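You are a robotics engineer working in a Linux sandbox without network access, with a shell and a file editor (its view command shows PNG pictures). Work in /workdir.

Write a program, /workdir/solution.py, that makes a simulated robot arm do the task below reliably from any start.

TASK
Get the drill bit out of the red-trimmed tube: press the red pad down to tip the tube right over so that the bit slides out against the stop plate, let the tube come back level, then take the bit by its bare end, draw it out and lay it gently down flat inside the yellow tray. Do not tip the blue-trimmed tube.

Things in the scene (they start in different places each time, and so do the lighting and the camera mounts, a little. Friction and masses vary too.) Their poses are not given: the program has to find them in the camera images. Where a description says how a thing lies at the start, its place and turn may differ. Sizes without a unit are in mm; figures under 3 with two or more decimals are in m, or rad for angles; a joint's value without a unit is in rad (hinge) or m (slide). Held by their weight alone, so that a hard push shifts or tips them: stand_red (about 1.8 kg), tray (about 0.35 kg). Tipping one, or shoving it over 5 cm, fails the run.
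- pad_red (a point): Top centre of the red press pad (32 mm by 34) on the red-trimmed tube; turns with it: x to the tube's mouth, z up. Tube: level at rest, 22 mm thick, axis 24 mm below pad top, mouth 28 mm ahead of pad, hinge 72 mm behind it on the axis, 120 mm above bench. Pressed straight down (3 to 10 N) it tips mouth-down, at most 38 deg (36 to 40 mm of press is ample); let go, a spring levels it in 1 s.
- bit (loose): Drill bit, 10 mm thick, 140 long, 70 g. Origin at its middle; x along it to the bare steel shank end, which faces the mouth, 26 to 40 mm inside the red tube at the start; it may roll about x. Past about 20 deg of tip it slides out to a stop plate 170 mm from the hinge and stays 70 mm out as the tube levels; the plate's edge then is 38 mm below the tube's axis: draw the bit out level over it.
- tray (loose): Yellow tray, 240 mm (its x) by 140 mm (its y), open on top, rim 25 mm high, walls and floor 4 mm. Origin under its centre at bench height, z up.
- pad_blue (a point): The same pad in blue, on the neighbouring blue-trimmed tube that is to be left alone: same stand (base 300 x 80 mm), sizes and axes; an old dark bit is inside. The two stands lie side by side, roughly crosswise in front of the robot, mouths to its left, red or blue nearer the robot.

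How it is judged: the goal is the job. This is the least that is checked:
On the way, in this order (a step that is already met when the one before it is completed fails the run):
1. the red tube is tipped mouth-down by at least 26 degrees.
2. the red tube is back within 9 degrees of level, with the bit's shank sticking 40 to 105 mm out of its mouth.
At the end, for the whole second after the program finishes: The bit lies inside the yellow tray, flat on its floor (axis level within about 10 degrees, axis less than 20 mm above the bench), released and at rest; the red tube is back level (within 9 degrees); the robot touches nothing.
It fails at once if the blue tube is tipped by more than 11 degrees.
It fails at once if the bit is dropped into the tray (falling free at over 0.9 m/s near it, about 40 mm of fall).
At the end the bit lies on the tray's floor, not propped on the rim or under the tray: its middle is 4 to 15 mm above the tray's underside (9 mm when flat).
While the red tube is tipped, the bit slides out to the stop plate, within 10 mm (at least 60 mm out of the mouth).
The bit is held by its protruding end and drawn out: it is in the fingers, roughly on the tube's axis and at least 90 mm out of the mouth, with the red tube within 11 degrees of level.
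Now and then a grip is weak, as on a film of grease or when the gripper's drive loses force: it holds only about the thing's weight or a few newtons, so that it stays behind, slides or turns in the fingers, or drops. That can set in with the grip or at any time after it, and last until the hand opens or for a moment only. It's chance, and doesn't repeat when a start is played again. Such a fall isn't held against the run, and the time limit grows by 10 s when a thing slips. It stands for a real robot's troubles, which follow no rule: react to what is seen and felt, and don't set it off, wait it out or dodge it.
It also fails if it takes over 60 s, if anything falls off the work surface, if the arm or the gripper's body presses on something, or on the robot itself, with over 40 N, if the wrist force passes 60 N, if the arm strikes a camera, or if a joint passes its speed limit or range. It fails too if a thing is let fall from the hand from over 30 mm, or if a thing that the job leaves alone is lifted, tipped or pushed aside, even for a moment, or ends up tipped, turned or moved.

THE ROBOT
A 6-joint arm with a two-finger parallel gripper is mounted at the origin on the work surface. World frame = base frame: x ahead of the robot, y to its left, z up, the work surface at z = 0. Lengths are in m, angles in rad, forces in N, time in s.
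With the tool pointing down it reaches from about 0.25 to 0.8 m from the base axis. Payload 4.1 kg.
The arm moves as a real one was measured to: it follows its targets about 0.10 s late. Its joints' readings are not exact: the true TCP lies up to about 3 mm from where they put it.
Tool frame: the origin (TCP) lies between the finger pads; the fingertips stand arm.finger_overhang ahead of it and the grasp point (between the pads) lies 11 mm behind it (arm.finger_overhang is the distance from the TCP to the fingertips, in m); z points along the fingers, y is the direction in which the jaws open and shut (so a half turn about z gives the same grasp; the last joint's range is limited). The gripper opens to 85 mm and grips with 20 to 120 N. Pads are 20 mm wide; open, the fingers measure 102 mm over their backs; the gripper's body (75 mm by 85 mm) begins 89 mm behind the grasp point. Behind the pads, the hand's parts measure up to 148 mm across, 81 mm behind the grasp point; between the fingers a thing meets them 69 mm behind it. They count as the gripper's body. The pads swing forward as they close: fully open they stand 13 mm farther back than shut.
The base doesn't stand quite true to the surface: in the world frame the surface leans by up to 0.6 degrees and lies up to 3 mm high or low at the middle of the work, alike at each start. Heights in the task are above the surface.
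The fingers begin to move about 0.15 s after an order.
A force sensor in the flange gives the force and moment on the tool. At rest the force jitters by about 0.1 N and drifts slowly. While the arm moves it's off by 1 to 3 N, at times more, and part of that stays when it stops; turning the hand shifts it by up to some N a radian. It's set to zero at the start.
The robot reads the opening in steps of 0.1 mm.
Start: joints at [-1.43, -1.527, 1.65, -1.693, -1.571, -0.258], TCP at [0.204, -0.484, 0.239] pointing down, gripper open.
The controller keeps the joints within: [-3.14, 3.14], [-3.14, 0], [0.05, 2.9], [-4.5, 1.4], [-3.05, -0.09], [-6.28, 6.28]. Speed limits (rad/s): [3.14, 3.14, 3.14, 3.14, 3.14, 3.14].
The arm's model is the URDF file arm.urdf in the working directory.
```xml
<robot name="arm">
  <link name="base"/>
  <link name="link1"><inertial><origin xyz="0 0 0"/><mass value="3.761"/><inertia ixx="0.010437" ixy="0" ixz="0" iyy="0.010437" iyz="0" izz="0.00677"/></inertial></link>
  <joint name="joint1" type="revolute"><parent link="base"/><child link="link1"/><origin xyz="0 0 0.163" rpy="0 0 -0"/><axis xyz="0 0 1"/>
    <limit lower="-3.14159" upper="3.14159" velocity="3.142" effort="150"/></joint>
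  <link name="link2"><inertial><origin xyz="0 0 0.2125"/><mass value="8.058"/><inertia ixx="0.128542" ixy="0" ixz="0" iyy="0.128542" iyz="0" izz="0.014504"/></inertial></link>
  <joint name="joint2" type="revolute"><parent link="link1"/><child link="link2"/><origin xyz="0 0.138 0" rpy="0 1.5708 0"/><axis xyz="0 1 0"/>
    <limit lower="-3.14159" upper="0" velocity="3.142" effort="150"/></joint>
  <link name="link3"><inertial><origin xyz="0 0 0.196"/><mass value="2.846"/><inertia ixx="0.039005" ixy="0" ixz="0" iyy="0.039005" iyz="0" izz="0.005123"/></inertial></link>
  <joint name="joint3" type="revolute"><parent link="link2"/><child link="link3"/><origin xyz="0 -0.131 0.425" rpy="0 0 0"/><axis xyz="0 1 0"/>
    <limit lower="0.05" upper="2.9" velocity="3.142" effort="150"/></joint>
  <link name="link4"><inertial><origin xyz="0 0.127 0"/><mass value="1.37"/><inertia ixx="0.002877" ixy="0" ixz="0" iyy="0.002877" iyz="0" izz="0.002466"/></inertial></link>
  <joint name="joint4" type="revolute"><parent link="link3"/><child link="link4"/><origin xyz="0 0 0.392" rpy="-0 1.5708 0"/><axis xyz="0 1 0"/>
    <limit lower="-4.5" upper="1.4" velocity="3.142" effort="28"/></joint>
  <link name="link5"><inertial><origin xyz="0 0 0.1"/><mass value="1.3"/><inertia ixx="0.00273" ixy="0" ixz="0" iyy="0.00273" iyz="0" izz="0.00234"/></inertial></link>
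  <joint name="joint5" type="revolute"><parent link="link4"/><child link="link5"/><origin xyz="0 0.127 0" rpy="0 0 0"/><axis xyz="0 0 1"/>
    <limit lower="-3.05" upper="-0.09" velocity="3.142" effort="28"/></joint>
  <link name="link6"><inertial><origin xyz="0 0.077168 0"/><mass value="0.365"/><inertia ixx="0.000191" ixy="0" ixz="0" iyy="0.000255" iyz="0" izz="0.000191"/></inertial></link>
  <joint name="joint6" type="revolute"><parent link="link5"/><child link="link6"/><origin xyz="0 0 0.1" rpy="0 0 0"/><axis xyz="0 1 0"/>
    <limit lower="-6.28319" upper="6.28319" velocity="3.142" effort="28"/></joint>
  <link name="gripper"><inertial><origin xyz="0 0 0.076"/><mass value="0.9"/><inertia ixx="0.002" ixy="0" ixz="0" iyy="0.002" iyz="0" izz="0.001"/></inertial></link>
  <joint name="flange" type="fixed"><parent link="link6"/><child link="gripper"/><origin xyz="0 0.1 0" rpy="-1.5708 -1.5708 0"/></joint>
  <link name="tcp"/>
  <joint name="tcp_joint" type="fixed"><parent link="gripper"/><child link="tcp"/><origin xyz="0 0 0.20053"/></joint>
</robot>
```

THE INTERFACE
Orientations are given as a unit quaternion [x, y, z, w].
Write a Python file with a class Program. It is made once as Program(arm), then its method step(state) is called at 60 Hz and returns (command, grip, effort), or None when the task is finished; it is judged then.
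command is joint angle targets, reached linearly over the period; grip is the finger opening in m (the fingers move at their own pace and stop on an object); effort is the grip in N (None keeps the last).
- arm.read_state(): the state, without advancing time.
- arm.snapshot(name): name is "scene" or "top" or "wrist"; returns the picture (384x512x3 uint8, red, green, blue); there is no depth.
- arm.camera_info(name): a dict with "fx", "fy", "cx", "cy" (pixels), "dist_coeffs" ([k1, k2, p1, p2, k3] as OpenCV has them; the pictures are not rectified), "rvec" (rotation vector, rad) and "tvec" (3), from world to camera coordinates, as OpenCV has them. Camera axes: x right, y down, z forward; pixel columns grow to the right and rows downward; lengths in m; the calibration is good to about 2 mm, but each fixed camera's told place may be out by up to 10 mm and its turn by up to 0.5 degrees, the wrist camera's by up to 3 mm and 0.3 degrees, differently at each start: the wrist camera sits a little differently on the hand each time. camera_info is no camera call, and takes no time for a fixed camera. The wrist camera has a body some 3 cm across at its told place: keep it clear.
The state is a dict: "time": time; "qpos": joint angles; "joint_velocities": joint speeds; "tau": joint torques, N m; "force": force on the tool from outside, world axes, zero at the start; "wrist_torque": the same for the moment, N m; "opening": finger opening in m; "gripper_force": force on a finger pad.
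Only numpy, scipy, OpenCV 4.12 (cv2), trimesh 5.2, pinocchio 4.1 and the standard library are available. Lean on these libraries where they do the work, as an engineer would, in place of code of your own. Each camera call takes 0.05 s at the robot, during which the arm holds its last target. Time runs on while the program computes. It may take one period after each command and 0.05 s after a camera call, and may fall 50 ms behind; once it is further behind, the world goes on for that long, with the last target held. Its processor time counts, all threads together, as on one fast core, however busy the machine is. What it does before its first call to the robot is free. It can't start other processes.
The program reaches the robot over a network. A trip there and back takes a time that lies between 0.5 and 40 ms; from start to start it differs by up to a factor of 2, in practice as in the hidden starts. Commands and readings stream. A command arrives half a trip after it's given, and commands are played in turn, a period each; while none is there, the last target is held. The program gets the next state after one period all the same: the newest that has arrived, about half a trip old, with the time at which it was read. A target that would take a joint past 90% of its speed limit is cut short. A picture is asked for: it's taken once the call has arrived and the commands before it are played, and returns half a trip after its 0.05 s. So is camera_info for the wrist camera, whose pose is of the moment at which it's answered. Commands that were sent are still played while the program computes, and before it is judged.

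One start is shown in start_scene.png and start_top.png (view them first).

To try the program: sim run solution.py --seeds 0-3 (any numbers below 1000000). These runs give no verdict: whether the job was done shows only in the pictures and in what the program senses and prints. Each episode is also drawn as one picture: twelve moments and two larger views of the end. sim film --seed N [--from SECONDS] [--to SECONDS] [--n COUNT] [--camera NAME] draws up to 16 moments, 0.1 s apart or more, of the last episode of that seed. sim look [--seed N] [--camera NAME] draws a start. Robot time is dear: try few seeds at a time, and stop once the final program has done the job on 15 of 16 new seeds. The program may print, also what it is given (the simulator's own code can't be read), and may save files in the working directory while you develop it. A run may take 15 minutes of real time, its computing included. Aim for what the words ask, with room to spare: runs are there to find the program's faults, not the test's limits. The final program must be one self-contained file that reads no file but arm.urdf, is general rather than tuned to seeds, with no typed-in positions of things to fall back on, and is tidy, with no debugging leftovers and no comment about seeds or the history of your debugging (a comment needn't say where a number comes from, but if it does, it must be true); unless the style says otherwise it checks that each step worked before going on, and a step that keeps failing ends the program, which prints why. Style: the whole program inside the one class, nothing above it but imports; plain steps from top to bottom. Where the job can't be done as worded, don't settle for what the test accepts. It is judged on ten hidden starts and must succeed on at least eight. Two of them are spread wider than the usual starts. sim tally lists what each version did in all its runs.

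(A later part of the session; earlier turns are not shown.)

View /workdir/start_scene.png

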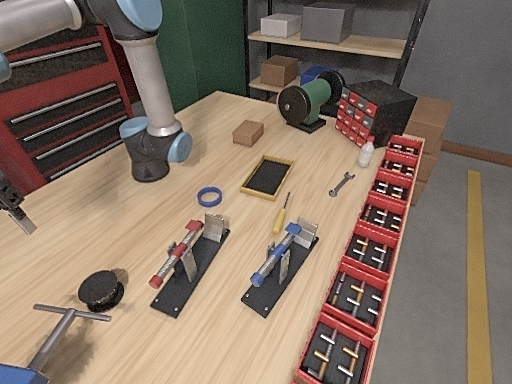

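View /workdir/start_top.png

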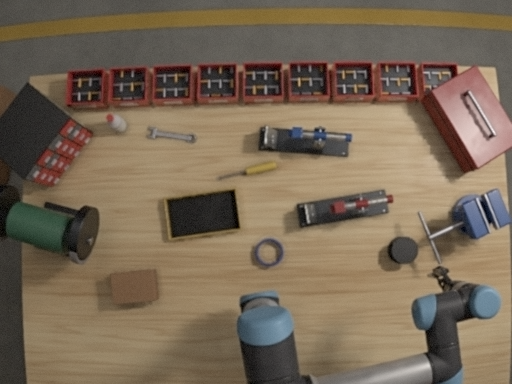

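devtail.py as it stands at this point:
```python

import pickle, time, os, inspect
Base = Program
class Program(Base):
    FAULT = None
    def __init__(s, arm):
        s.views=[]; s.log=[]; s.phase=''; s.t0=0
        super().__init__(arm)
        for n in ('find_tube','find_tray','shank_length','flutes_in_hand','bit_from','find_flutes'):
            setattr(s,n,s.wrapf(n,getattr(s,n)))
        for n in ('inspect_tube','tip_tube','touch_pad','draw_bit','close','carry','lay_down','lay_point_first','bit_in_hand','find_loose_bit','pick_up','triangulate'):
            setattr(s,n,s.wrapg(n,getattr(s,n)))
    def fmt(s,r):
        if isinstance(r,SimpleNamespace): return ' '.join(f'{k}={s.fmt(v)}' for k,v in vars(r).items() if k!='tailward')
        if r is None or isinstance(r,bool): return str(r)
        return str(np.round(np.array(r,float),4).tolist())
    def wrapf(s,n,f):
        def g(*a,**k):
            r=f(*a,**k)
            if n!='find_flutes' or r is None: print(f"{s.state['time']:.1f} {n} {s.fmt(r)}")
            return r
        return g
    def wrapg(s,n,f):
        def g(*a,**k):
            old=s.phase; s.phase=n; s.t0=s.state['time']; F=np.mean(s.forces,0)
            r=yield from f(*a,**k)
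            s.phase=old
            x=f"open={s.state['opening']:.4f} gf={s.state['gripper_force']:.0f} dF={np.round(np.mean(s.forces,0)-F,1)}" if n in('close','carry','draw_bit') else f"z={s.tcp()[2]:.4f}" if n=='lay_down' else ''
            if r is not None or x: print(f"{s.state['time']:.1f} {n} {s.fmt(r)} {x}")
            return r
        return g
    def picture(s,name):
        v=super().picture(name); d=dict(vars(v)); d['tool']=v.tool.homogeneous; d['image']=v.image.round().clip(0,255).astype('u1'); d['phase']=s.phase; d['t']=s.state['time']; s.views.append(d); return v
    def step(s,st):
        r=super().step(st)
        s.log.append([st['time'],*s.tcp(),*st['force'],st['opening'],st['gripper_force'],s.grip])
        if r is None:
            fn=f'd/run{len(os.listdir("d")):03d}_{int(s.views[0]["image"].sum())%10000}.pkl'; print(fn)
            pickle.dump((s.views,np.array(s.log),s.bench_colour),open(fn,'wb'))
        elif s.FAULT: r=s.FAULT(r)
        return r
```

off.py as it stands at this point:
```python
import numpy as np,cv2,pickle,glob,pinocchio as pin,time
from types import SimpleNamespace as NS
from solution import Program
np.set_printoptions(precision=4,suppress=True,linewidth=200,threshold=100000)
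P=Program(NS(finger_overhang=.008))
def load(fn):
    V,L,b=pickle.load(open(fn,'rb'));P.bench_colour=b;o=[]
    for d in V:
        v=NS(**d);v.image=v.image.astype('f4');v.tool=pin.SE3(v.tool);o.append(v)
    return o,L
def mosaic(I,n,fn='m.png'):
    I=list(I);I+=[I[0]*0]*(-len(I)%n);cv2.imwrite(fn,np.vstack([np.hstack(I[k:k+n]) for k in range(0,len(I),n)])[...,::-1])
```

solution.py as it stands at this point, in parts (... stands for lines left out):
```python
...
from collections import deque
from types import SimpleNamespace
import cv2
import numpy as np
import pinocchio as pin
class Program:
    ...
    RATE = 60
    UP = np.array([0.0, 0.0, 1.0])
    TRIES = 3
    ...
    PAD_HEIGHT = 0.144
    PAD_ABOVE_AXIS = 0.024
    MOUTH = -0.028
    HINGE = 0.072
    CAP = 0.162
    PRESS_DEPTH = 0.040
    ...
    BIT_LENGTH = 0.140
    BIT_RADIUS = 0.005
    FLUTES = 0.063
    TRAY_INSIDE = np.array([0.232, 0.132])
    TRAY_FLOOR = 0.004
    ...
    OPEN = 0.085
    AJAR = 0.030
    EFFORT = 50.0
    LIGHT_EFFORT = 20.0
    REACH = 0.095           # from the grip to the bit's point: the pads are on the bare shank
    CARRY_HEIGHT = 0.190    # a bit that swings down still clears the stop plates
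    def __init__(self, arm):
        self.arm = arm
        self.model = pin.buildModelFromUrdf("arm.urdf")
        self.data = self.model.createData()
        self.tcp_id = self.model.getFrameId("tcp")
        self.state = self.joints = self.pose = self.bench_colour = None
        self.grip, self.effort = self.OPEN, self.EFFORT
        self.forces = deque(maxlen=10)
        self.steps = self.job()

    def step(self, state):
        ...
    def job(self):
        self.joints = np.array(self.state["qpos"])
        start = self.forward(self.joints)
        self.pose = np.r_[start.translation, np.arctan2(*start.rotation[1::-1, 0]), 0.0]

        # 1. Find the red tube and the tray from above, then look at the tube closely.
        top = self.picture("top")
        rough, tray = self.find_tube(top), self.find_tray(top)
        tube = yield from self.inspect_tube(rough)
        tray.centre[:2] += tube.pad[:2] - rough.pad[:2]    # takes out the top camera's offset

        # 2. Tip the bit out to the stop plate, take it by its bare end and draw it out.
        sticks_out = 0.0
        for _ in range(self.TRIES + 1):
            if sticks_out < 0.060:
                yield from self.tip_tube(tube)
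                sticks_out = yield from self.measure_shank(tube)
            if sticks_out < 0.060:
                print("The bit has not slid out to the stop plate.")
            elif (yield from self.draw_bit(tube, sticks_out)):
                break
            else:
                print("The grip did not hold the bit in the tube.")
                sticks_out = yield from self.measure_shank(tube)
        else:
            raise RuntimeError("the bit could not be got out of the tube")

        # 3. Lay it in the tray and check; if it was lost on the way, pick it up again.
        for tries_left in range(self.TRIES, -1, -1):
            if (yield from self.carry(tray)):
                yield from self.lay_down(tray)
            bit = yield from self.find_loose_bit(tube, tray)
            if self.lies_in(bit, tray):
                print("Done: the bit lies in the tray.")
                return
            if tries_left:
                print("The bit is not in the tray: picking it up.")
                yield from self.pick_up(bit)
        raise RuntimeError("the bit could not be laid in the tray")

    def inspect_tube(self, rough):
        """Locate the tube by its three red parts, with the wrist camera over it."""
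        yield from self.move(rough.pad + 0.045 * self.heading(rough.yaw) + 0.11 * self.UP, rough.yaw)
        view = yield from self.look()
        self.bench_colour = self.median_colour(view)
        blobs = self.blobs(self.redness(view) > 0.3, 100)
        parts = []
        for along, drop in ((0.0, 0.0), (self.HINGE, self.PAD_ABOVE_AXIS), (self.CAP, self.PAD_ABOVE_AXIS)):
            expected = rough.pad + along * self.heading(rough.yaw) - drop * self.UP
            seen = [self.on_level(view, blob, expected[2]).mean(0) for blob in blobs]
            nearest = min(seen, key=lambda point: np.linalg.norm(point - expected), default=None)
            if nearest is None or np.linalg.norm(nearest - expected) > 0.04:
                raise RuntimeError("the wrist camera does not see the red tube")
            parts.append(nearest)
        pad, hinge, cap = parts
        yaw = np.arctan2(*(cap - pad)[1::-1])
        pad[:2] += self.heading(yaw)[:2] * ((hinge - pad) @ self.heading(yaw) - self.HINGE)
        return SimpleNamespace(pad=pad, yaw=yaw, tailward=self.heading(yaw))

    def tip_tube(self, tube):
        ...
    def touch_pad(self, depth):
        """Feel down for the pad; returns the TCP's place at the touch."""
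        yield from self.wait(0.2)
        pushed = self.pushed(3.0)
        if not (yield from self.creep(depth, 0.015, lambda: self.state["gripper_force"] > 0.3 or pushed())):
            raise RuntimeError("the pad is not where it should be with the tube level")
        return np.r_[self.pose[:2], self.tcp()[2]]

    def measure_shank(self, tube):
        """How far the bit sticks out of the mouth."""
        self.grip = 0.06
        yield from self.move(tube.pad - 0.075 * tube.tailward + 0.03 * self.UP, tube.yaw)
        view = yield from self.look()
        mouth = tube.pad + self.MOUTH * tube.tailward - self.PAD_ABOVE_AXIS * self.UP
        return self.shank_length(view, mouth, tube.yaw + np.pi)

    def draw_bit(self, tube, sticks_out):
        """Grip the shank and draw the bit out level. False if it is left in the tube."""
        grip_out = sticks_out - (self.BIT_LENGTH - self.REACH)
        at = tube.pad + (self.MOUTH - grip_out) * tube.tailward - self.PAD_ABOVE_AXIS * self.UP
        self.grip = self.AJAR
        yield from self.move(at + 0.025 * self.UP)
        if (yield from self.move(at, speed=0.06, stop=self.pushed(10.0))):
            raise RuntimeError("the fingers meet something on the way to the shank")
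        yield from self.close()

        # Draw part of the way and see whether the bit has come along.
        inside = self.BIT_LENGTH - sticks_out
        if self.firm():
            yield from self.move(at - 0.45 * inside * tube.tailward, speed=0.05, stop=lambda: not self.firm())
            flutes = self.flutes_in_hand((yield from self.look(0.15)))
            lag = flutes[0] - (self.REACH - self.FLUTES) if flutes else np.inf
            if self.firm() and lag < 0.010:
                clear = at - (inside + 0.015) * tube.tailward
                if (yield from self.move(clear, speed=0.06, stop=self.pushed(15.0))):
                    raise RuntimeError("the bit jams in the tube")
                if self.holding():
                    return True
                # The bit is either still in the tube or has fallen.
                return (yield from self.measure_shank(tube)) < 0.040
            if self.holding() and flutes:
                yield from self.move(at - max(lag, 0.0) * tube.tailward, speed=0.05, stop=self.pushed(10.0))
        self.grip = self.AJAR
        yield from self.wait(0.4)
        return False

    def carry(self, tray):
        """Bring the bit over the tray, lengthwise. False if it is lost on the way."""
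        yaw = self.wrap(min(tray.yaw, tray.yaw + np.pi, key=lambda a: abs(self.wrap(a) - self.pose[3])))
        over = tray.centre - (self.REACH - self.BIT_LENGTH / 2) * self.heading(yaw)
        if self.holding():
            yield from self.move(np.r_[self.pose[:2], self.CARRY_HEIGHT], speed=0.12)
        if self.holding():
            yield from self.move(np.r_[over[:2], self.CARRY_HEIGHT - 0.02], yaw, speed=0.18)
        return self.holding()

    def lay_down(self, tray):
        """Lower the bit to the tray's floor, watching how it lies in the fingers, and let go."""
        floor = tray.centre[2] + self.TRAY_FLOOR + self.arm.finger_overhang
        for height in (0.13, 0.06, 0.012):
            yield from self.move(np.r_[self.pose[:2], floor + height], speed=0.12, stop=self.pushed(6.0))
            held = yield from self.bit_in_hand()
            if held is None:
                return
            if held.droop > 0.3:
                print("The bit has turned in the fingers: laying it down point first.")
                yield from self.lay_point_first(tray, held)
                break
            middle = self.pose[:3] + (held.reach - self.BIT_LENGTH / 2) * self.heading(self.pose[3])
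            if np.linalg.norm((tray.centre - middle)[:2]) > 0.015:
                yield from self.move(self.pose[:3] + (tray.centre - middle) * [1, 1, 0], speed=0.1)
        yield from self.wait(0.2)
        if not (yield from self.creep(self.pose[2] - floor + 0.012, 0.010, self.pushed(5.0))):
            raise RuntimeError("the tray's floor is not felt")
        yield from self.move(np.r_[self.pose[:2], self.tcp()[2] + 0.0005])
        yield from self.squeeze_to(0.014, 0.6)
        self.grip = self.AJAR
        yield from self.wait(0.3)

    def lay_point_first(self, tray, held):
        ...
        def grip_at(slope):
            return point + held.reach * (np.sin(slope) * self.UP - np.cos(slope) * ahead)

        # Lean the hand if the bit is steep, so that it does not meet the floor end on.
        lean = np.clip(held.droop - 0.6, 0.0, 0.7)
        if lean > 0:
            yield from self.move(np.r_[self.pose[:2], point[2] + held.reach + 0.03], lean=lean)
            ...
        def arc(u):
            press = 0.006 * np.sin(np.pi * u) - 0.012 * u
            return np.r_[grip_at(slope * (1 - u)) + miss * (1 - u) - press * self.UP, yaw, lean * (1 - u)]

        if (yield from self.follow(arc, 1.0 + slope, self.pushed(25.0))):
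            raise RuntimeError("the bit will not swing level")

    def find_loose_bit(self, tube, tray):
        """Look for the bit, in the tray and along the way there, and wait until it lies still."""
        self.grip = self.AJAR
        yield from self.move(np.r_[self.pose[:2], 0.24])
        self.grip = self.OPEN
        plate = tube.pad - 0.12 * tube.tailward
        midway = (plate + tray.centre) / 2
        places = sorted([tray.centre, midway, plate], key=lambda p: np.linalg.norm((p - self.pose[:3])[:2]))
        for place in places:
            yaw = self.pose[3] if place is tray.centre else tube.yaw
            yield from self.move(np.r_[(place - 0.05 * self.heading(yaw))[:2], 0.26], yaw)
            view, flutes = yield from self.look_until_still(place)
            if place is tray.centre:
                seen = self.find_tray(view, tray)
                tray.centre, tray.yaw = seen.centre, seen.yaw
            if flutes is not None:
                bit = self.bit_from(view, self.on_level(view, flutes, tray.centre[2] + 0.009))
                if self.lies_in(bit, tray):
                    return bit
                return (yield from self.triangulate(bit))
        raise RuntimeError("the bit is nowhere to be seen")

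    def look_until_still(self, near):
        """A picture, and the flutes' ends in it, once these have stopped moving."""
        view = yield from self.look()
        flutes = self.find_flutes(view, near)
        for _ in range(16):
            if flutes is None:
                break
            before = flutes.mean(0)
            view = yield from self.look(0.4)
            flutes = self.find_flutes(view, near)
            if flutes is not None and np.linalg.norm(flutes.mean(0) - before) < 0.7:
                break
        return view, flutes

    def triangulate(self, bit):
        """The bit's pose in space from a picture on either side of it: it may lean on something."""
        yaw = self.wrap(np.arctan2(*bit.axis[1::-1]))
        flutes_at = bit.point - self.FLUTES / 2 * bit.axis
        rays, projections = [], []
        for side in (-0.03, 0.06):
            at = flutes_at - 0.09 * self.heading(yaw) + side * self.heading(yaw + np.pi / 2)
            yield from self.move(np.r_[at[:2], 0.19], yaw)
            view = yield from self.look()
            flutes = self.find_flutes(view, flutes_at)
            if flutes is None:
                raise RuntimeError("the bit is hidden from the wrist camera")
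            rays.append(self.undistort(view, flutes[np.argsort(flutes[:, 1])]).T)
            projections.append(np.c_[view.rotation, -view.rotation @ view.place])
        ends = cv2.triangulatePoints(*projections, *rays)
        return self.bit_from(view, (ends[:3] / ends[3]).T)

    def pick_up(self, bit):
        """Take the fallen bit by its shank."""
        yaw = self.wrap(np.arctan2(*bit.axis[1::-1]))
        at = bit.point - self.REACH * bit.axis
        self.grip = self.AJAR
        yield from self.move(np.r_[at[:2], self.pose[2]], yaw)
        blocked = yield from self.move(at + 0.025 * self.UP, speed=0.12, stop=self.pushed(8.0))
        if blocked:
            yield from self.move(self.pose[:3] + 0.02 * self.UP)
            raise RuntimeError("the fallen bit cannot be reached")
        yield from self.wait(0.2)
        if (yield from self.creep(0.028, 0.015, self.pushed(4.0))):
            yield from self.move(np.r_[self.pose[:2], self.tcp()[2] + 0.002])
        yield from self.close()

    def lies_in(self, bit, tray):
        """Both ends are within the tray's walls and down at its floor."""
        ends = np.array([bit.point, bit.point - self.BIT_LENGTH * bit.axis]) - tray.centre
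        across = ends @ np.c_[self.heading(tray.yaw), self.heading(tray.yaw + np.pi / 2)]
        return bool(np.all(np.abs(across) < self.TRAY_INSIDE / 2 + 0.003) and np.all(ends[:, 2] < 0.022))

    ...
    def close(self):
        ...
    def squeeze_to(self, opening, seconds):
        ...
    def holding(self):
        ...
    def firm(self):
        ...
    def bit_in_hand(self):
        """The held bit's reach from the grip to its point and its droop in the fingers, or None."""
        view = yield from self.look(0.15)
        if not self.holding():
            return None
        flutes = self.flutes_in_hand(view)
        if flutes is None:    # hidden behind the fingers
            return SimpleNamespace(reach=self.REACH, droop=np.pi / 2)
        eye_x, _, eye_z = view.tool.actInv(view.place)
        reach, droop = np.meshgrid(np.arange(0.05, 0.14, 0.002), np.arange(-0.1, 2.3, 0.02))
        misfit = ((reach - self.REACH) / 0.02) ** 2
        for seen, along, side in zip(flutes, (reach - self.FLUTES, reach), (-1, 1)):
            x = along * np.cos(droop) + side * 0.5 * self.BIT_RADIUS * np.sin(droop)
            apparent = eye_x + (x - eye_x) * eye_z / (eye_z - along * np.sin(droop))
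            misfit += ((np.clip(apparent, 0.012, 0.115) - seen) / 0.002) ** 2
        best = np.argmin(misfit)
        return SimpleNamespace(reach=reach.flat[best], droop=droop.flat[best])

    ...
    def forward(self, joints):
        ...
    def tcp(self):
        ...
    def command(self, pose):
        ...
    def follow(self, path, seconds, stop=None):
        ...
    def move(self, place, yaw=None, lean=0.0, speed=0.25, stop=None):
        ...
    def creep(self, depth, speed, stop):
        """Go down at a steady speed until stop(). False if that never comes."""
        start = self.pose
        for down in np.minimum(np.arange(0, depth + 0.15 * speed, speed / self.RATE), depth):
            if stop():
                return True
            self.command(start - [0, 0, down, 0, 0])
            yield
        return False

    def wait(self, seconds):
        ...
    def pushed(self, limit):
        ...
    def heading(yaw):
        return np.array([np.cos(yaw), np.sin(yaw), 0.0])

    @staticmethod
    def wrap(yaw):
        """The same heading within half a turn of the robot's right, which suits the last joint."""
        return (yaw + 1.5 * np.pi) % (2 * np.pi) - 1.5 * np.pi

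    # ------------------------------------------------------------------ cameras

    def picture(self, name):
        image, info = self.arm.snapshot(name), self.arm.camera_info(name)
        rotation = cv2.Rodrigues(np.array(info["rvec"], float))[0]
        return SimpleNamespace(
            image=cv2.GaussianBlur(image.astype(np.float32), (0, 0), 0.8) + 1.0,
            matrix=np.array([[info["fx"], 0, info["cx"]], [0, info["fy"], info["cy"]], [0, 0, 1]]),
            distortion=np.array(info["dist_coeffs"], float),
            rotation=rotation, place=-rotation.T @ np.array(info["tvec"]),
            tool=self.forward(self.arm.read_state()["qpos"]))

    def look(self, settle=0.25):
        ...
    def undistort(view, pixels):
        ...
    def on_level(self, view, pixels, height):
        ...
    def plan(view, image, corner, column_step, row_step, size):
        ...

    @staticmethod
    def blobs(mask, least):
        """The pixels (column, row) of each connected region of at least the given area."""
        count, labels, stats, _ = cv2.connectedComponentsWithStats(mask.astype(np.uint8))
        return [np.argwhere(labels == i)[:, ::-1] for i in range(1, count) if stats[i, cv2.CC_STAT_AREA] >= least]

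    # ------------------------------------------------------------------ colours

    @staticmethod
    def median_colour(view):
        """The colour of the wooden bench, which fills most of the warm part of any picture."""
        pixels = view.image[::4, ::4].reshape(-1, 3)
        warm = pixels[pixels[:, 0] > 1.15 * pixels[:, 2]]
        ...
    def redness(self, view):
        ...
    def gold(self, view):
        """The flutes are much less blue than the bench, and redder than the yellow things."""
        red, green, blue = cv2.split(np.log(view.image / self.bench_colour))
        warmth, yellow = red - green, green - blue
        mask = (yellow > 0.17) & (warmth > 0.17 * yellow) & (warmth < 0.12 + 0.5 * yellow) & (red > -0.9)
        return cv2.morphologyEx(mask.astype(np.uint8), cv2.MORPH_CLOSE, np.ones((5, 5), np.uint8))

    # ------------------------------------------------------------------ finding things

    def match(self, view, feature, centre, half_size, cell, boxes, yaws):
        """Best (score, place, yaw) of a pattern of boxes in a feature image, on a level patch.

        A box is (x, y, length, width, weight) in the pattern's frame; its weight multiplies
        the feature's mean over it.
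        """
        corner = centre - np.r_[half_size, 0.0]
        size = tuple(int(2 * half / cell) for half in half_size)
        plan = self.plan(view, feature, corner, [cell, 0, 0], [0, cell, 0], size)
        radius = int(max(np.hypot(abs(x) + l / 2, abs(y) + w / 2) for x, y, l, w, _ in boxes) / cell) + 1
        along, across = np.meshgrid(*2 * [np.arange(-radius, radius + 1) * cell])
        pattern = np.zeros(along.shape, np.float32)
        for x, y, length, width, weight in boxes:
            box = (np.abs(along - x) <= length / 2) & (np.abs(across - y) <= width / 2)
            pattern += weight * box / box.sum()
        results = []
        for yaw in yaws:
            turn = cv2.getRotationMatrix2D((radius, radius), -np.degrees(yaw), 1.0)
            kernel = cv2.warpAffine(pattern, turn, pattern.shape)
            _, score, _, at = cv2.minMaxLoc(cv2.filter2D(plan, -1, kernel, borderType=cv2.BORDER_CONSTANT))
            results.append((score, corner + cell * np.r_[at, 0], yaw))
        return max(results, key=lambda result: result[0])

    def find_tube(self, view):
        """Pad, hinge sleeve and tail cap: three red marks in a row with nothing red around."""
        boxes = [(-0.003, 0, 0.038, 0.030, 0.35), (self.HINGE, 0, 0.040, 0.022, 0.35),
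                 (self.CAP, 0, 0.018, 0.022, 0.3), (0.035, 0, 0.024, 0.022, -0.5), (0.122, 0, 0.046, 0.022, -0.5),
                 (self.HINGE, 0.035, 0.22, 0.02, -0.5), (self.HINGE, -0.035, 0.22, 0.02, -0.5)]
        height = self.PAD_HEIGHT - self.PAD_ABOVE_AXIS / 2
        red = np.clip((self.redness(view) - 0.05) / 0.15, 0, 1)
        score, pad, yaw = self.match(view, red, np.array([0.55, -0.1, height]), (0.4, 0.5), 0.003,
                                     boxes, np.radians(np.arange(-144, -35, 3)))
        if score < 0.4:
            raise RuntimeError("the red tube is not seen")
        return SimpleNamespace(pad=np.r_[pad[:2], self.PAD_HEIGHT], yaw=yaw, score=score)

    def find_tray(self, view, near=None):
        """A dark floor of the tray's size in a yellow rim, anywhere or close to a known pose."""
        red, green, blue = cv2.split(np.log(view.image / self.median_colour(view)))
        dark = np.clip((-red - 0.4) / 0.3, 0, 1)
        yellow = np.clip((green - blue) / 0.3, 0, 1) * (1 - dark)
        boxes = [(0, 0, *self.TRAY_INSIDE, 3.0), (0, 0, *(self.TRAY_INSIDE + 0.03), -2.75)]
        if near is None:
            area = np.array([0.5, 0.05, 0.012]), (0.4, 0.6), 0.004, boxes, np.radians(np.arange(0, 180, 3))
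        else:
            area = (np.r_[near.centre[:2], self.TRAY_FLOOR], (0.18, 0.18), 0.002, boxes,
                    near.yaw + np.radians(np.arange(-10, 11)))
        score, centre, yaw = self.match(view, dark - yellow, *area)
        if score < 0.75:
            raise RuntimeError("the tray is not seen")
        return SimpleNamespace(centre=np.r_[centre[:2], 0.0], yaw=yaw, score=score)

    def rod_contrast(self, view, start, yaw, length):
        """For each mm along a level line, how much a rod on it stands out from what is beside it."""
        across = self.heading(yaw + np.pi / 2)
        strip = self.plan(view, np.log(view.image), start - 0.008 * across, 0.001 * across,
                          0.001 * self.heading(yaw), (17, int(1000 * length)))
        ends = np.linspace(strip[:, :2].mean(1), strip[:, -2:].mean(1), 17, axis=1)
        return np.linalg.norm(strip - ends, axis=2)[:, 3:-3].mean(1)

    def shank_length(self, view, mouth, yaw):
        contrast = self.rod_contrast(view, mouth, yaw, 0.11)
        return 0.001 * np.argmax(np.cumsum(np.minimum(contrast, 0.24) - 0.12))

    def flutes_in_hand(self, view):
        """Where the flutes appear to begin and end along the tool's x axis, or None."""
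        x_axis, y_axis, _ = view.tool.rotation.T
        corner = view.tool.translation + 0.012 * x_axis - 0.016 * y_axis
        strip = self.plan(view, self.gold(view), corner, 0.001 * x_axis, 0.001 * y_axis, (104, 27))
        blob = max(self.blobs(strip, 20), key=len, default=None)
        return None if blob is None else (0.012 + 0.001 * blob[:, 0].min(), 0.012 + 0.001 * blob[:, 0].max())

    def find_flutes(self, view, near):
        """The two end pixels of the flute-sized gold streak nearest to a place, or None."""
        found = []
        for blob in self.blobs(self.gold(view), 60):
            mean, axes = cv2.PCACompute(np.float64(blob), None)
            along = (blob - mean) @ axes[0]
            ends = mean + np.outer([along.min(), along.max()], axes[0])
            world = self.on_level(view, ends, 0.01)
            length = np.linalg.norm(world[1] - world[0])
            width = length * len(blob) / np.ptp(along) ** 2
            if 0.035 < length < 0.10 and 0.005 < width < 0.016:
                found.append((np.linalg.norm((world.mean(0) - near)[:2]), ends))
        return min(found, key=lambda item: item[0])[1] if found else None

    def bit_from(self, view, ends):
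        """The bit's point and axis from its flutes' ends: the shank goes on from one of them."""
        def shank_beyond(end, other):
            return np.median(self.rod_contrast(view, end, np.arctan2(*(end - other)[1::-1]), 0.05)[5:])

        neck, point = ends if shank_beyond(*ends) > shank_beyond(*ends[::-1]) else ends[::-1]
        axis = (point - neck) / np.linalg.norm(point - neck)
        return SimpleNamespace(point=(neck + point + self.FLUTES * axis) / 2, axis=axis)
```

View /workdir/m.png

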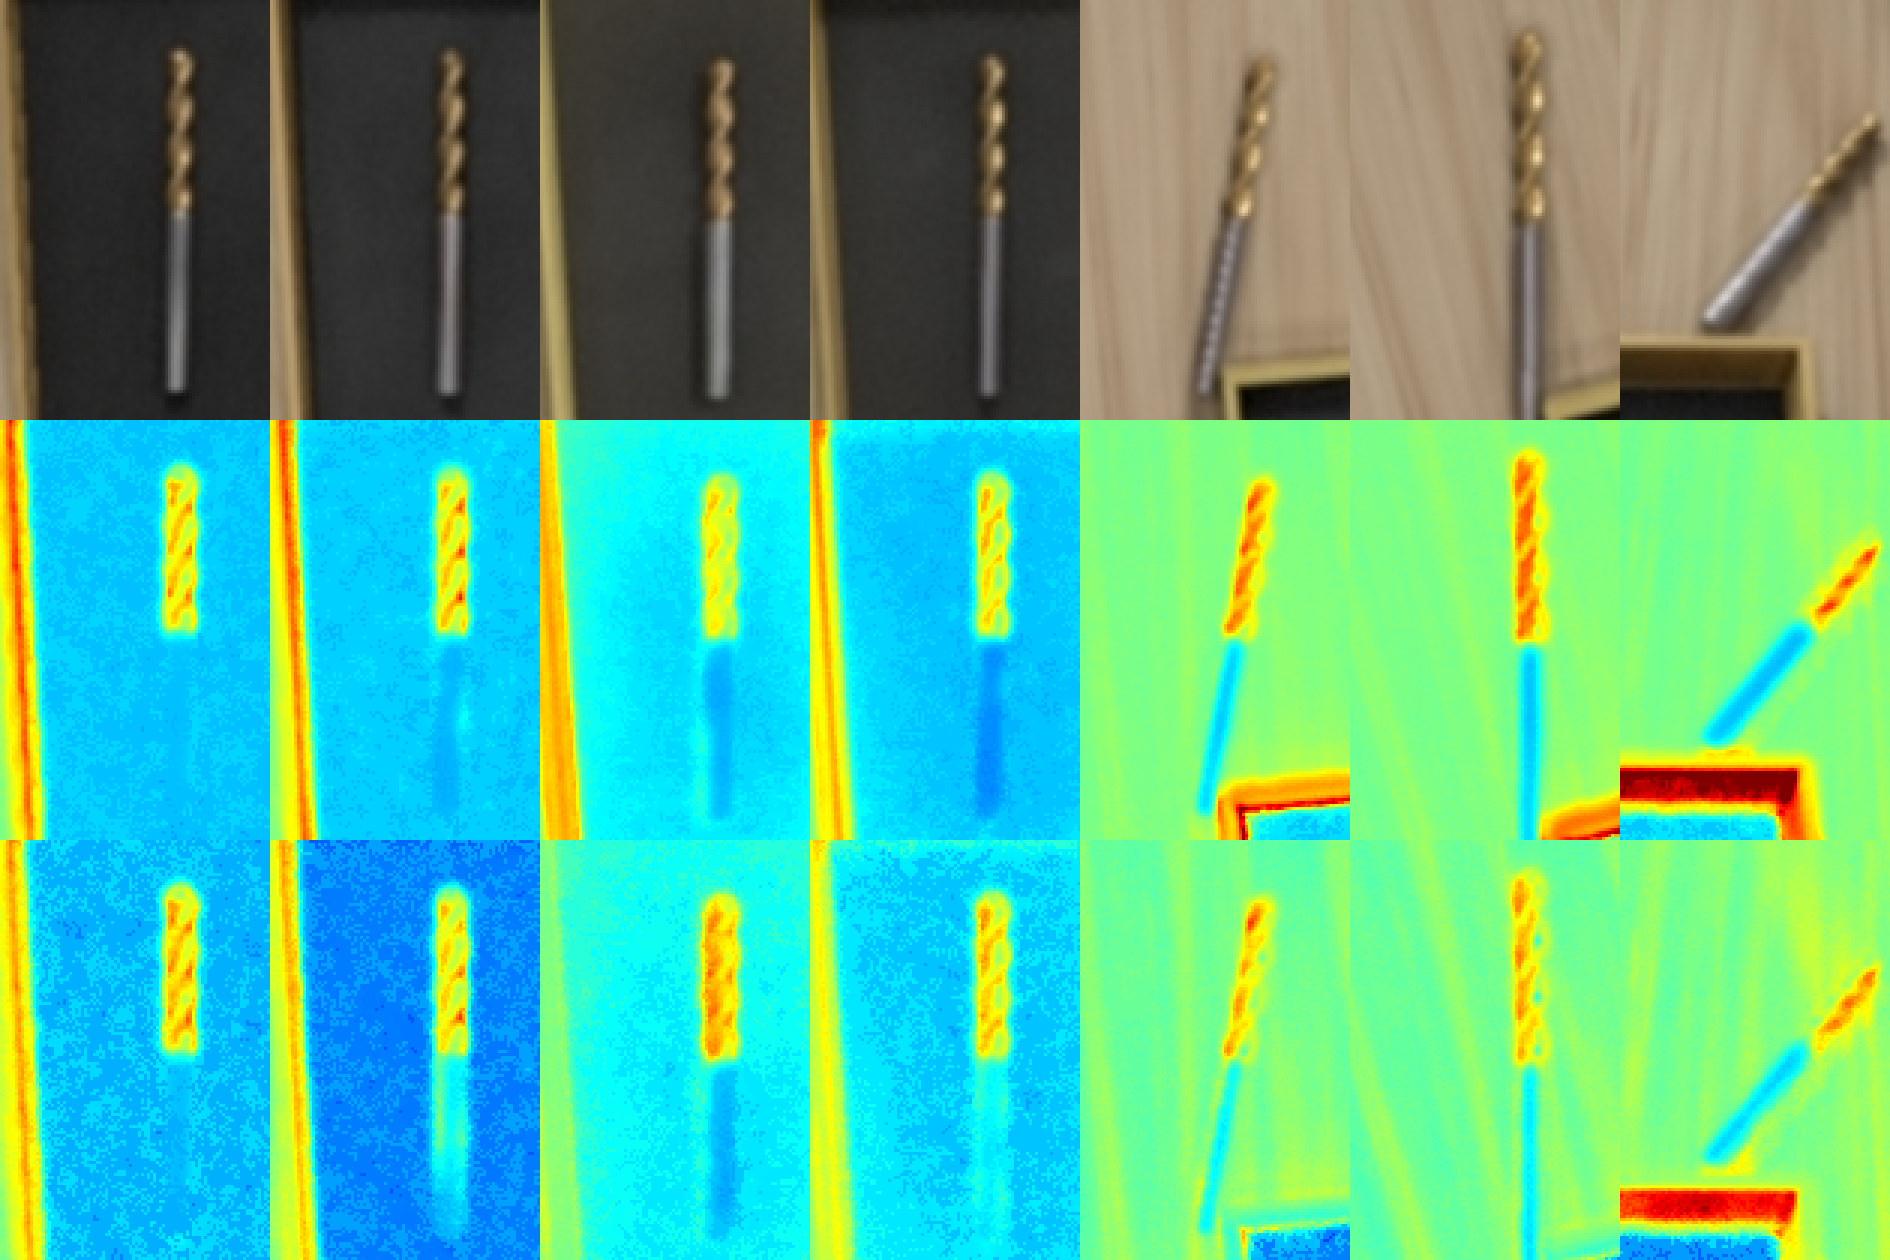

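```bash
cd /workdir; python - <<'E'
s=open('solution.py').read()
def cut(a,b,new):
    global s
    i=s.index(a); j=s.index(b,i) if b else len(s); s=s[:i]+new+s[j:]
cut("    def draw_bit","    def carry",'''    def draw_bit(self, tube, sticks_out):
        """Grip the shank and draw the bit out level. False if it is left in the tube."""
        mouth = tube.pad + self.MOUTH * tube.tailward - self.PAD_ABOVE_AXIS * self.UP
        at = mouth - (sticks_out - self.BIT_LENGTH + self.REACH) * tube.tailward
        self.grip = self.AJAR
        yield from self.move(at + 0.025 * self.UP)
        if (yield from self.move(at, speed=0.06, stop=self.pushed(10.0))):
            raise RuntimeError("the fingers meet something on the way to the shank")
        yield from self.close()

        # Draw until the flutes show, and see whether the bit has come along.
        part_way = mouth - (self.REACH - 0.6 * self.FLUTES) * tube.tailward
        if self.firm() and (part_way - at) @ tube.tailward < 0:
            yield from self.move(part_way, speed=0.05, stop=lambda: not self.firm())
        flutes = self.flutes_in_hand((yield from self.look(0.15)))
        lag = flutes[0] + self.FLUTES - self.REACH if flutes else np.inf
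        if not self.firm() or lag > 0.010:
            if self.holding() and flutes:    # put it back, or it would hang from the mouth
                back = max((self.pose[:3] - at) @ -tube.tailward - max(lag, 0.0), 0.0)
                yield from self.move(self.pose[:3] + back * tube.tailward, speed=0.05, stop=self.pushed(10.0))
            self.grip = self.AJAR
            yield from self.wait(0.4)
            return False

        # Draw it clear of the mouth; if it lags now, go on until its point is out.
        clear = mouth - (self.REACH + lag + 0.015) * tube.tailward
        for _ in range(2):
            if (yield from self.move(clear, speed=0.06, stop=self.pushed(15.0))):
                raise RuntimeError("the bit jams in the tube")
            flutes = self.flutes_in_hand((yield from self.look(0.15)))
            if not self.holding():
                return (yield from self.measure_shank(tube)) < 0.040    # True if it has fallen out
            if not flutes or flutes[0] + self.FLUTES < (mouth - clear) @ tube.tailward - 0.005:
                break
            clear = mouth - (flutes[0] + self.FLUTES + 0.020) * tube.tailward
        return True

''')
cut("    def find_loose_bit","    def pick_up",'''    def find_loose_bit(self, tube, tray):
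        """Look for the bit in the tray and along the way there."""
        self.grip = self.AJAR
        yield from self.move(np.r_[self.pose[:2], 0.22])
        self.grip = self.OPEN
        plate = tube.pad - 0.10 * tube.tailward
        places = [tray.centre, (plate + tray.centre) / 2, plate]
        for place in sorted(places, key=lambda p: np.linalg.norm((p - self.pose[:3])[:2])):
            yaw = self.along(tray.yaw) if place is places[0] else tube.yaw
            yield from self.move(np.r_[(place - 0.05 * self.heading(yaw))[:2], 0.26], yaw)
            view = yield from self.look()
            if place is places[0]:
                seen = self.find_tray(view, tray)
                tray.centre, tray.yaw = seen.centre, seen.yaw
            bit = self.find_bit(view, np.r_[place[:2], 0.009], 0.2, np.radians(np.arange(0, 360, 6)))
            if bit:
                bit = yield from self.wait_for_rest(bit)
            if bit:
                return bit if self.lies_in(bit, tray) else (yield from self.triangulate(bit))
        raise RuntimeError("the bit is nowhere to be seen")

    def wait_for_rest(self, bit):
        """Watch the bit until it stops rolling. None if it rolls out of sight."""
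        for _ in range(15):
            view = yield from self.look(0.3)
            before, bit = bit, self.find_bit(view, bit.neck, 0.08, bit.yaw + np.radians(np.arange(-18, 19, 6)))
            if bit is None or np.linalg.norm(bit.neck - before.neck) < 0.0015:
                return bit
        raise RuntimeError("the bit does not come to rest")

    def triangulate(self, bit):
        """The bit's place and slope from a picture on either side of it: it may lean on something."""
        yaw, sideways = self.wrap(bit.yaw), self.heading(bit.yaw + np.pi / 2)
        normals, offsets = [], []
        for side in (-0.03, 0.06):
            yield from self.move(np.r_[(bit.neck - 0.06 * bit.axis + side * sideways)[:2], 0.21], yaw)
            view = yield from self.look()
            seen = self.find_bit(view, bit.neck, 0.08, bit.yaw + np.radians(np.arange(-42, 43, 6)))
            if seen is None:
                raise RuntimeError("the bit is hidden from the wrist camera")
            ray = seen.neck - view.place
            normal = np.cross(ray, seen.axis)    # of the plane through the camera and the bit
            normals += [normal, np.cross(normal, ray) / np.linalg.norm(ray)]
            offsets += [n @ view.place for n in normals[-2:]]
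        neck = np.linalg.lstsq(np.array(normals), np.array(offsets), rcond=None)[0]
        axis = np.cross(normals[0], normals[2])
        axis *= np.sign(axis @ bit.axis) / np.linalg.norm(axis)
        return SimpleNamespace(neck=neck, axis=axis, yaw=np.arctan2(axis[1], axis[0]))

''')
s=s.replace('''        yaw = self.wrap(np.arctan2(*bit.axis[1::-1]))
        at = bit.point - self.REACH * bit.axis
''','''        yaw = self.wrap(bit.yaw)
        at = bit.neck - (self.REACH - self.FLUTES) * bit.axis
''')
s=s.replace("ends = np.array([bit.point, bit.point - self.BIT_LENGTH * bit.axis]) - tray.centre","ends = bit.neck + np.outer([self.FLUTES, self.FLUTES - self.BIT_LENGTH], bit.axis) - tray.centre")
s=s.replace("yaw = self.wrap(min(tray.yaw, tray.yaw + np.pi, key=lambda a: abs(self.wrap(a) - self.pose[3])))","yaw = self.along(tray.yaw)")
s=s.replace('''    # ------------------------------------------------------------------ cameras''','''    def along(self, yaw):
        """Of the two hand yaws along a line, the nearer."""
        return min(self.wrap(yaw), self.wrap(yaw + np.pi), key=lambda option: abs(option - self.pose[3]))

    # ------------------------------------------------------------------ cameras''')
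s=s.replace('''            if stop():
                return True
            self.command(start''','''            if stop():
                self.command(np.r_[start[:2], self.tcp()[2], start[3:]])
                return True
            self.command(start''')
s=s.replace("return np.r_[self.pose[:2], self.tcp()[2]]","return self.pose[:3]")
s=s.replace("self.move(np.r_[self.pose[:2], self.tcp()[2] + 0.0005])","self.move(self.pose[:3] + 0.0008 * self.UP)")
s=s.replace("self.move(np.r_[self.pose[:2], self.tcp()[2] + 0.002])","self.move(self.pose[:3] + 0.003 * self.UP)")
cut("    # ------------------------------------------------------------------ colours",None,'''    # ------------------------------------------------------------------ finding things

    @staticmethod
    def colours(image):
        """Log brightness, red against green and green against blue, all 0 on the wooden bench."""
        pixels = image[::4, ::4].reshape(-1, 3)
        ratio = pixels[:, 0] / pixels[:, 1]
        wood = pixels[(pixels[:, 0] > 1.15 * pixels[:, 2]) & (ratio < 1.4)]
        bench = np.median(wood[wood[:, 1] >= np.percentile(wood[:, 1], 40)], 0)
        red, green, blue = cv2.split(np.log(image / bench))
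        return (red + green) / 2, red - green, green - blue

    @staticmethod
    def ramp(value, low, high):
        return np.clip((value - low) / (high - low), 0, 1)

    def match(self, view, terms, centre, half_size, cell, yaws):
        """Best (score, place, yaw) of a pattern on a level patch of the world.

        A term is a feature image and its boxes (x, y, length, width, weight) in the pattern's
        frame, and scores the weighted sum of the feature's means over them. Terms multiply.
        """
        corner = centre - np.r_[half_size, 0.0]
        size = tuple(int(2 * half / cell) for half in half_size)
        plans, patterns = [], []
        for feature, boxes in terms:
            radius = int(max(np.hypot(abs(x) + l / 2, abs(y) + w / 2) for x, y, l, w, _ in boxes) / cell) + 1
            along, across = np.meshgrid(*2 * [np.arange(-radius, radius + 1) * cell])
            pattern = np.zeros(along.shape, np.float32)
            for x, y, length, width, weight in boxes:
                box = (np.abs(along - x) <= length / 2) & (np.abs(across - y) <= width / 2)
                pattern += weight * box / box.sum()
            patterns.append(pattern)
            plans.append(self.plan(view, feature, corner, [cell, 0, 0], [0, cell, 0], size))
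        results = []
        for yaw in yaws:
            scores = 1.0
            for plan, pattern in zip(plans, patterns):
                turn = cv2.getRotationMatrix2D(2 * (len(pattern) // 2,), -np.degrees(yaw), 1.0)
                kernel = cv2.warpAffine(pattern, turn, pattern.shape)
                scores = scores * np.maximum(cv2.filter2D(plan, -1, kernel, borderType=cv2.BORDER_CONSTANT), 0)
            _, score, _, at = cv2.minMaxLoc(scores)
            results.append((score, corner + cell * np.r_[at, 0], yaw))
        return max(results, key=lambda result: result[0])

    def find_tube(self, view):
        """Pad, hinge sleeve and tail cap: three red marks in a row with nothing red around."""
        red = self.ramp(view.red - np.maximum(view.yellow, 0), 0.05, 0.2)
        boxes = [(-0.003, 0, 0.038, 0.030, 0.35), (self.HINGE, 0, 0.040, 0.022, 0.35),
                 (self.CAP, 0, 0.018, 0.022, 0.3),
                 (0.035, 0, 0.024, 0.022, -0.5), (0.122, 0, 0.046, 0.022, -0.5),
                 (self.HINGE, 0.035, 0.22, 0.02, -0.5), (self.HINGE, -0.035, 0.22, 0.02, -0.5)]
        height = self.PAD_HEIGHT - self.PAD_ABOVE_AXIS / 2
        score, pad, yaw = self.match(view, [(red, boxes)], np.array([0.55, -0.1, height]), (0.4, 0.5),
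                                     0.003, np.radians(np.arange(-144, -35, 3)))
        if score < 0.55:
            raise RuntimeError("the red tube is not seen")
        return SimpleNamespace(pad=np.r_[pad[:2], self.PAD_HEIGHT], yaw=yaw, score=score)

    def find_tray(self, view, near=None):
        """A dark floor of the tray's size in a yellow rim, anywhere or close to a known pose."""
        dark = self.ramp(view.light, -0.3, -0.6)
        yellow = self.ramp(view.yellow, 0.0, 0.3) * (1 - dark)
        boxes = [(0, 0, *self.TRAY_INSIDE, 3.0), (0, 0, *(self.TRAY_INSIDE + 0.03), -2.75)]
        if near is None:
            search = np.array([0.5, 0.05, 0.012]), (0.4, 0.6), 0.004, np.radians(np.arange(0, 180, 3))
        else:
            search = (near.centre + self.TRAY_FLOOR * self.UP, (0.18, 0.18), 0.002,
                      near.yaw + np.radians(np.arange(-10, 11)))
        score, centre, yaw = self.match(view, [(dark - yellow, boxes)], *search)
        if score < 0.7:
            raise RuntimeError("the tray is not seen")
        return SimpleNamespace(centre=np.r_[centre[:2], 0.0], yaw=yaw, score=score)

    def gold(self, view):
        return self.ramp(view.yellow, 0.02, 0.10) * self.ramp(view.red - view.yellow, 0.2, 0.1)

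    def find_bit(self, view, near, radius, yaws):
        """The bit's neck, where a thin gold rod runs on as a thin grey one, and its axis; or None."""
        width = int(0.020 * view.matrix[0, 0] / (view.place[2] - near[2])) | 1
        disc = cv2.getStructuringElement(cv2.MORPH_ELLIPSE, (width, width))

        def ridge(image):
            return cv2.morphologyEx(image, cv2.MORPH_TOPHAT, disc)

        flutes = self.gold(view) * self.ramp(ridge(view.yellow), 0.03, 0.15)
        shank = self.ramp(view.yellow, -0.04, -0.12) * np.maximum(self.ramp(ridge(view.light), 0.1, 0.4),
                                                                  self.ramp(ridge(-view.yellow), 0.06, 0.16))
        terms = [(flutes, [(0.026, 0, 0.052, 0.006, 0.5), (0.026, 0, 0.052, 0.011, 0.5), (-0.012, 0, 0.02, 0.006, -0.5)]),
                 (shank, [(-0.03, 0, 0.06, 0.005, 0.5), (-0.03, 0, 0.06, 0.010, 0.5), (0.012, 0, 0.02, 0.006, -0.5)])]
        _, neck, yaw = self.match(view, terms, near, (radius, radius), 0.0025, yaws)
        score, neck, yaw = self.match(view, terms, neck, (0.07, 0.07), 0.001, yaw + np.radians(np.arange(-5, 5.1, 0.5)))
        self.last = score, neck, yaw
        return SimpleNamespace(neck=neck, yaw=yaw, axis=self.heading(yaw), score=score) if score > 0.2 else None

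    def shank_length(self, view, mouth, yaw):
        """How far from the mouth a rod stands out from what is on both sides of it."""
        across = self.heading(yaw + np.pi / 2)
        strip = self.plan(view, cv2.merge([view.light, view.yellow]), mouth - 0.008 * across,
                          0.001 * across, 0.001 * self.heading(yaw), (17, 110))
        left, right = strip[:, :2].mean(1, keepdims=True), strip[:, -2:].mean(1, keepdims=True)
        excess = strip - np.clip(strip, np.minimum(left, right), np.maximum(left, right))
        contrast = np.linalg.norm(excess, axis=2)[:, 3:-3].mean(1)
        self.last = contrast
        return 0.001 * np.argmax(np.cumsum(np.minimum(contrast, 0.12) - 0.05))

    def flutes_in_hand(self, view):
        """Where the flutes appear to begin and end along the tool's x axis, or None."""
        x_axis, y_axis, _ = view.tool.rotation.T
        corner = view.tool.translation + 0.012 * x_axis - 0.022 * y_axis
        strip = self.plan(view, self.gold(view), corner, 0.001 * x_axis, 0.001 * y_axis, (104, 40))
        thin = cv2.morphologyEx(strip, cv2.MORPH_TOPHAT, np.ones((17, 1), np.uint8))[7:-7]
        joined = cv2.morphologyEx(thin, cv2.MORPH_CLOSE, np.ones((1, 9), np.uint8))
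        blob = max(self.blobs(joined > 0.5, 25), key=len, default=None)
        return None if blob is None else (0.012 + 0.001 * blob[:, 0].min(), 0.012 + 0.001 * blob[:, 0].max())
''')
s=s.replace("        self.bench_colour = self.median_colour(view)\n","").replace("self.pose = self.bench_colour = None","self.pose = None")
s=s.replace("self.redness(view) > 0.3","view.red - np.maximum(view.yellow, 0) > 0.25")
s=s.replace('''        return SimpleNamespace(
            image=cv2.GaussianBlur(image.astype(np.float32), (0, 0), 0.8) + 1.0,
''','''        light, red, yellow = self.colours(cv2.GaussianBlur(image.astype(np.float32), (0, 0), 0.8) + 10.0)
        return SimpleNamespace(
            light=light, red=red, yellow=yellow,
''')
open('solution.py','w').write(s)
d=open('devtail.py').read()
d=d.replace("'bit_from','find_flutes'","'find_bit'").replace("s.bench_colour","None").replace("if n!='find_flutes' or r is None: ","")
d=d.replace("d['image']=v.image.round().clip(0,255).astype('u1')","d['image']=s.im; [d.pop(k) for k in ('light','red','yellow')]")
d=d.replace("    def picture","    def colours(s,im):\n        s.im=(im-9).round().clip(0,255).astype('u1'); return Base.colours(im)\n    def picture")
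open('devtail.py','w').write(d)
o=open('off.py').read()
o=o.replace("v.tool=pin","v.light,v.red,v.yellow=P.colours(v.image+9);v.tool=pin")
open('off.py','w').write(o)
E
sed -i 's/P.gold(v),/(P.gold(v)>.5).astype("u1"),/' show.py
cat > t6.py <<'E'
from off import *
import sys
for fn in sorted(glob.glob('d/run*')):
    if int(fn[5:8])<int(sys.argv[1]):continue
    V,L=load(fn);print(fn,'tube %.2f tray %.2f'%(P.find_tube(V[0]).score,P.find_tray(V[0]).score))
    for i,v in enumerate(V):
        T=v.tool
        if v.phase in('find_loose_bit','triangulate'):
            t=time.time();r=P.find_bit(v,np.r_[(T.translation+.05*T.rotation[:,0])[:2],.009],.2,np.radians(np.arange(0,360,6)));print(' ',i,v.phase,'%.2f'%P.last[0],P.last[1],'%.3f'%P.last[2],'%.2fs'%(time.time()-t))
        if v.phase in('draw_bit','bit_in_hand'): print(' ',i,v.phase,np.array(P.flutes_in_hand(v)))
        if i==2:
            x=T.rotation[:,0];print('  shank',P.shank_length(v,T.translation+x*(.075-.028)-[0,0,.054],np.arctan2(-x[1],-x[0])),(P.last[::3]*100).round().astype(int))
E
python t6.py 0
```

```text
d/run002_8192.pkl tube 0.98 tray 1.01
  shank 0.068 [13 45 61 59 44  6  6  3  4  9 10  9 11 16 17 14 13 10 12 12 12 12 14  5  1  2  0  0  0  0  0  0  0  0  0  0  1]
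  3 draw_bit [0.03  0.055]
  4 bit_in_hand [0.03  0.094]
  5 bit_in_hand [0.03  0.094]
  6 bit_in_hand [0.03  0.093]
  7 find_loose_bit 0.83 [0.4815 0.1345 0.009 ] 4.608 0.28s
  8 find_loose_bit 0.82 [0.4815 0.1355 0.009 ] 4.608 0.27s
d/run003_2946.pkl tube 0.98 tray 1.04
  shank 0.068 [ 6 13 23 27 19  1  2  3  3  3  3  3  4  7  9 10  9  3  5 18 21 21 18  4  1  1  1  2  2  2  2  1  0  1  1  2  3]
  3 draw_bit [0.03  0.055]
  4 bit_in_hand [0.03  0.095]
  5 bit_in_hand [0.03  0.093]
  6 bit_in_hand [0.03  0.093]
  7 find_loose_bit 0.81 [0.5873 0.206  0.009 ] 4.390 0.27s
  8 find_loose_bit 0.81 [0.5873 0.206  0.009 ] 4.390 0.26s
d/run004_3004.pkl tube 0.90 tray 1.09
  shank 0.067 [27 31 34 30 30 32 32 33 31 31 30 27 25 25 25 24 22 19 13  7  7  7  6  2  1  1  1  1  2  2  2  1  1  0  1  1  1]
  3 draw_bit [0.028 0.054]
  4 bit_in_hand [0.028 0.091]
  5 bit_in_hand [0.027 0.091]
  6 bit_in_hand [0.028 0.09 ]
  7 find_loose_bit 0.73 [0.6361 0.1411 0.009 ] 4.538 0.27s
  8 find_loose_bit 0.77 [0.6348 0.1436 0.009 ] 4.547 0.27s
  9 find_loose_bit 0.04 [0.6964 0.0415 0.009 ] 3.595 0.25s
  10 find_loose_bit 0.04 [0.6975 0.0436 0.009 ] 3.613 0.26s
  11 find_loose_bit 0.04 [0.6995 0.0445 0.009 ] 3.639 0.25s
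d/run005_3667.pkl tube 0.97 tray 1.03
  shank 0.068 [ 3  0  3  4  5  2  3  5  6  8 10 11  9  6  6  5  6  6 11 10 11 11 10  4  2  2  2  2  2  1  1  1  1  1  2  3  3]
  3 draw_bit [0.029 0.054]
  4 bit_in_hand [0.029 0.092]
  5 bit_in_hand [0.029 0.091]
  6 bit_in_hand [0.029 0.091]
  7 find_loose_bit 0.72 [0.5013 0.2044 0.009 ] 4.826 0.28s
  8 find_loose_bit 0.71 [0.4993 0.204  0.009 ] 4.817 0.27s
  9 find_loose_bit 0.42 [0.5793 0.1707 0.009 ] 4.625 0.25s
d/run006_2445.pkl tube 0.94 tray 1.11
  shank 0.067 [11 15 43 48 38 17 15 13 11 13 14 12 12 13 12 11 10  5  8 12 15 17 16  2  2  1  0  0  1  1  1  1  1  2  2  1  1]
  3 draw_bit [0.029 0.055]
  4 find_loose_bit 0.26 [0.5983 0.1549 0.009 ] 1.614 0.26s
  5 find_loose_bit 0.58 [0.5891 0.0818 0.009 ] 4.494 0.25s
  6 find_loose_bit 0.58 [0.5891 0.0818 0.009 ] 4.494 0.27s
  7 triangulate 0.62 [0.5879 0.0831 0.009 ] 4.485 0.27s
  8 triangulate 0.69 [0.5891 0.0817 0.009 ] 4.503 0.25s
  9 bit_in_hand [0.033 0.095]
  10 bit_in_hand [0.033 0.095]
  11 bit_in_hand [0.033 0.095]
  12 find_loose_bit 0.86 [0.5233 0.2549 0.009 ] 4.765 0.25s
  13 find_loose_bit 0.86 [0.5233 0.2559 0.009 ] 4.765 0.26s
d/run007_9450.pkl tube 0.95 tray 1.01
  shank 0.068 [ 1  3 17 26 26 10  8  8  7  8  9 10  8  8 10 12 12 12  7  8  9 10 10  4  1  1  1  1  2  1  2  2  2  3  2  2  2]
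  3 draw_bit [0.037 0.059]
  4 bit_in_hand None
  5 bit_in_hand None
  6 bit_in_hand None
  7 find_loose_bit 0.24 [0.6447 0.4901 0.009 ] 4.416 0.27s
  8 find_loose_bit 0.25 [0.6457 0.4916 0.009 ] 4.398 0.28s
```

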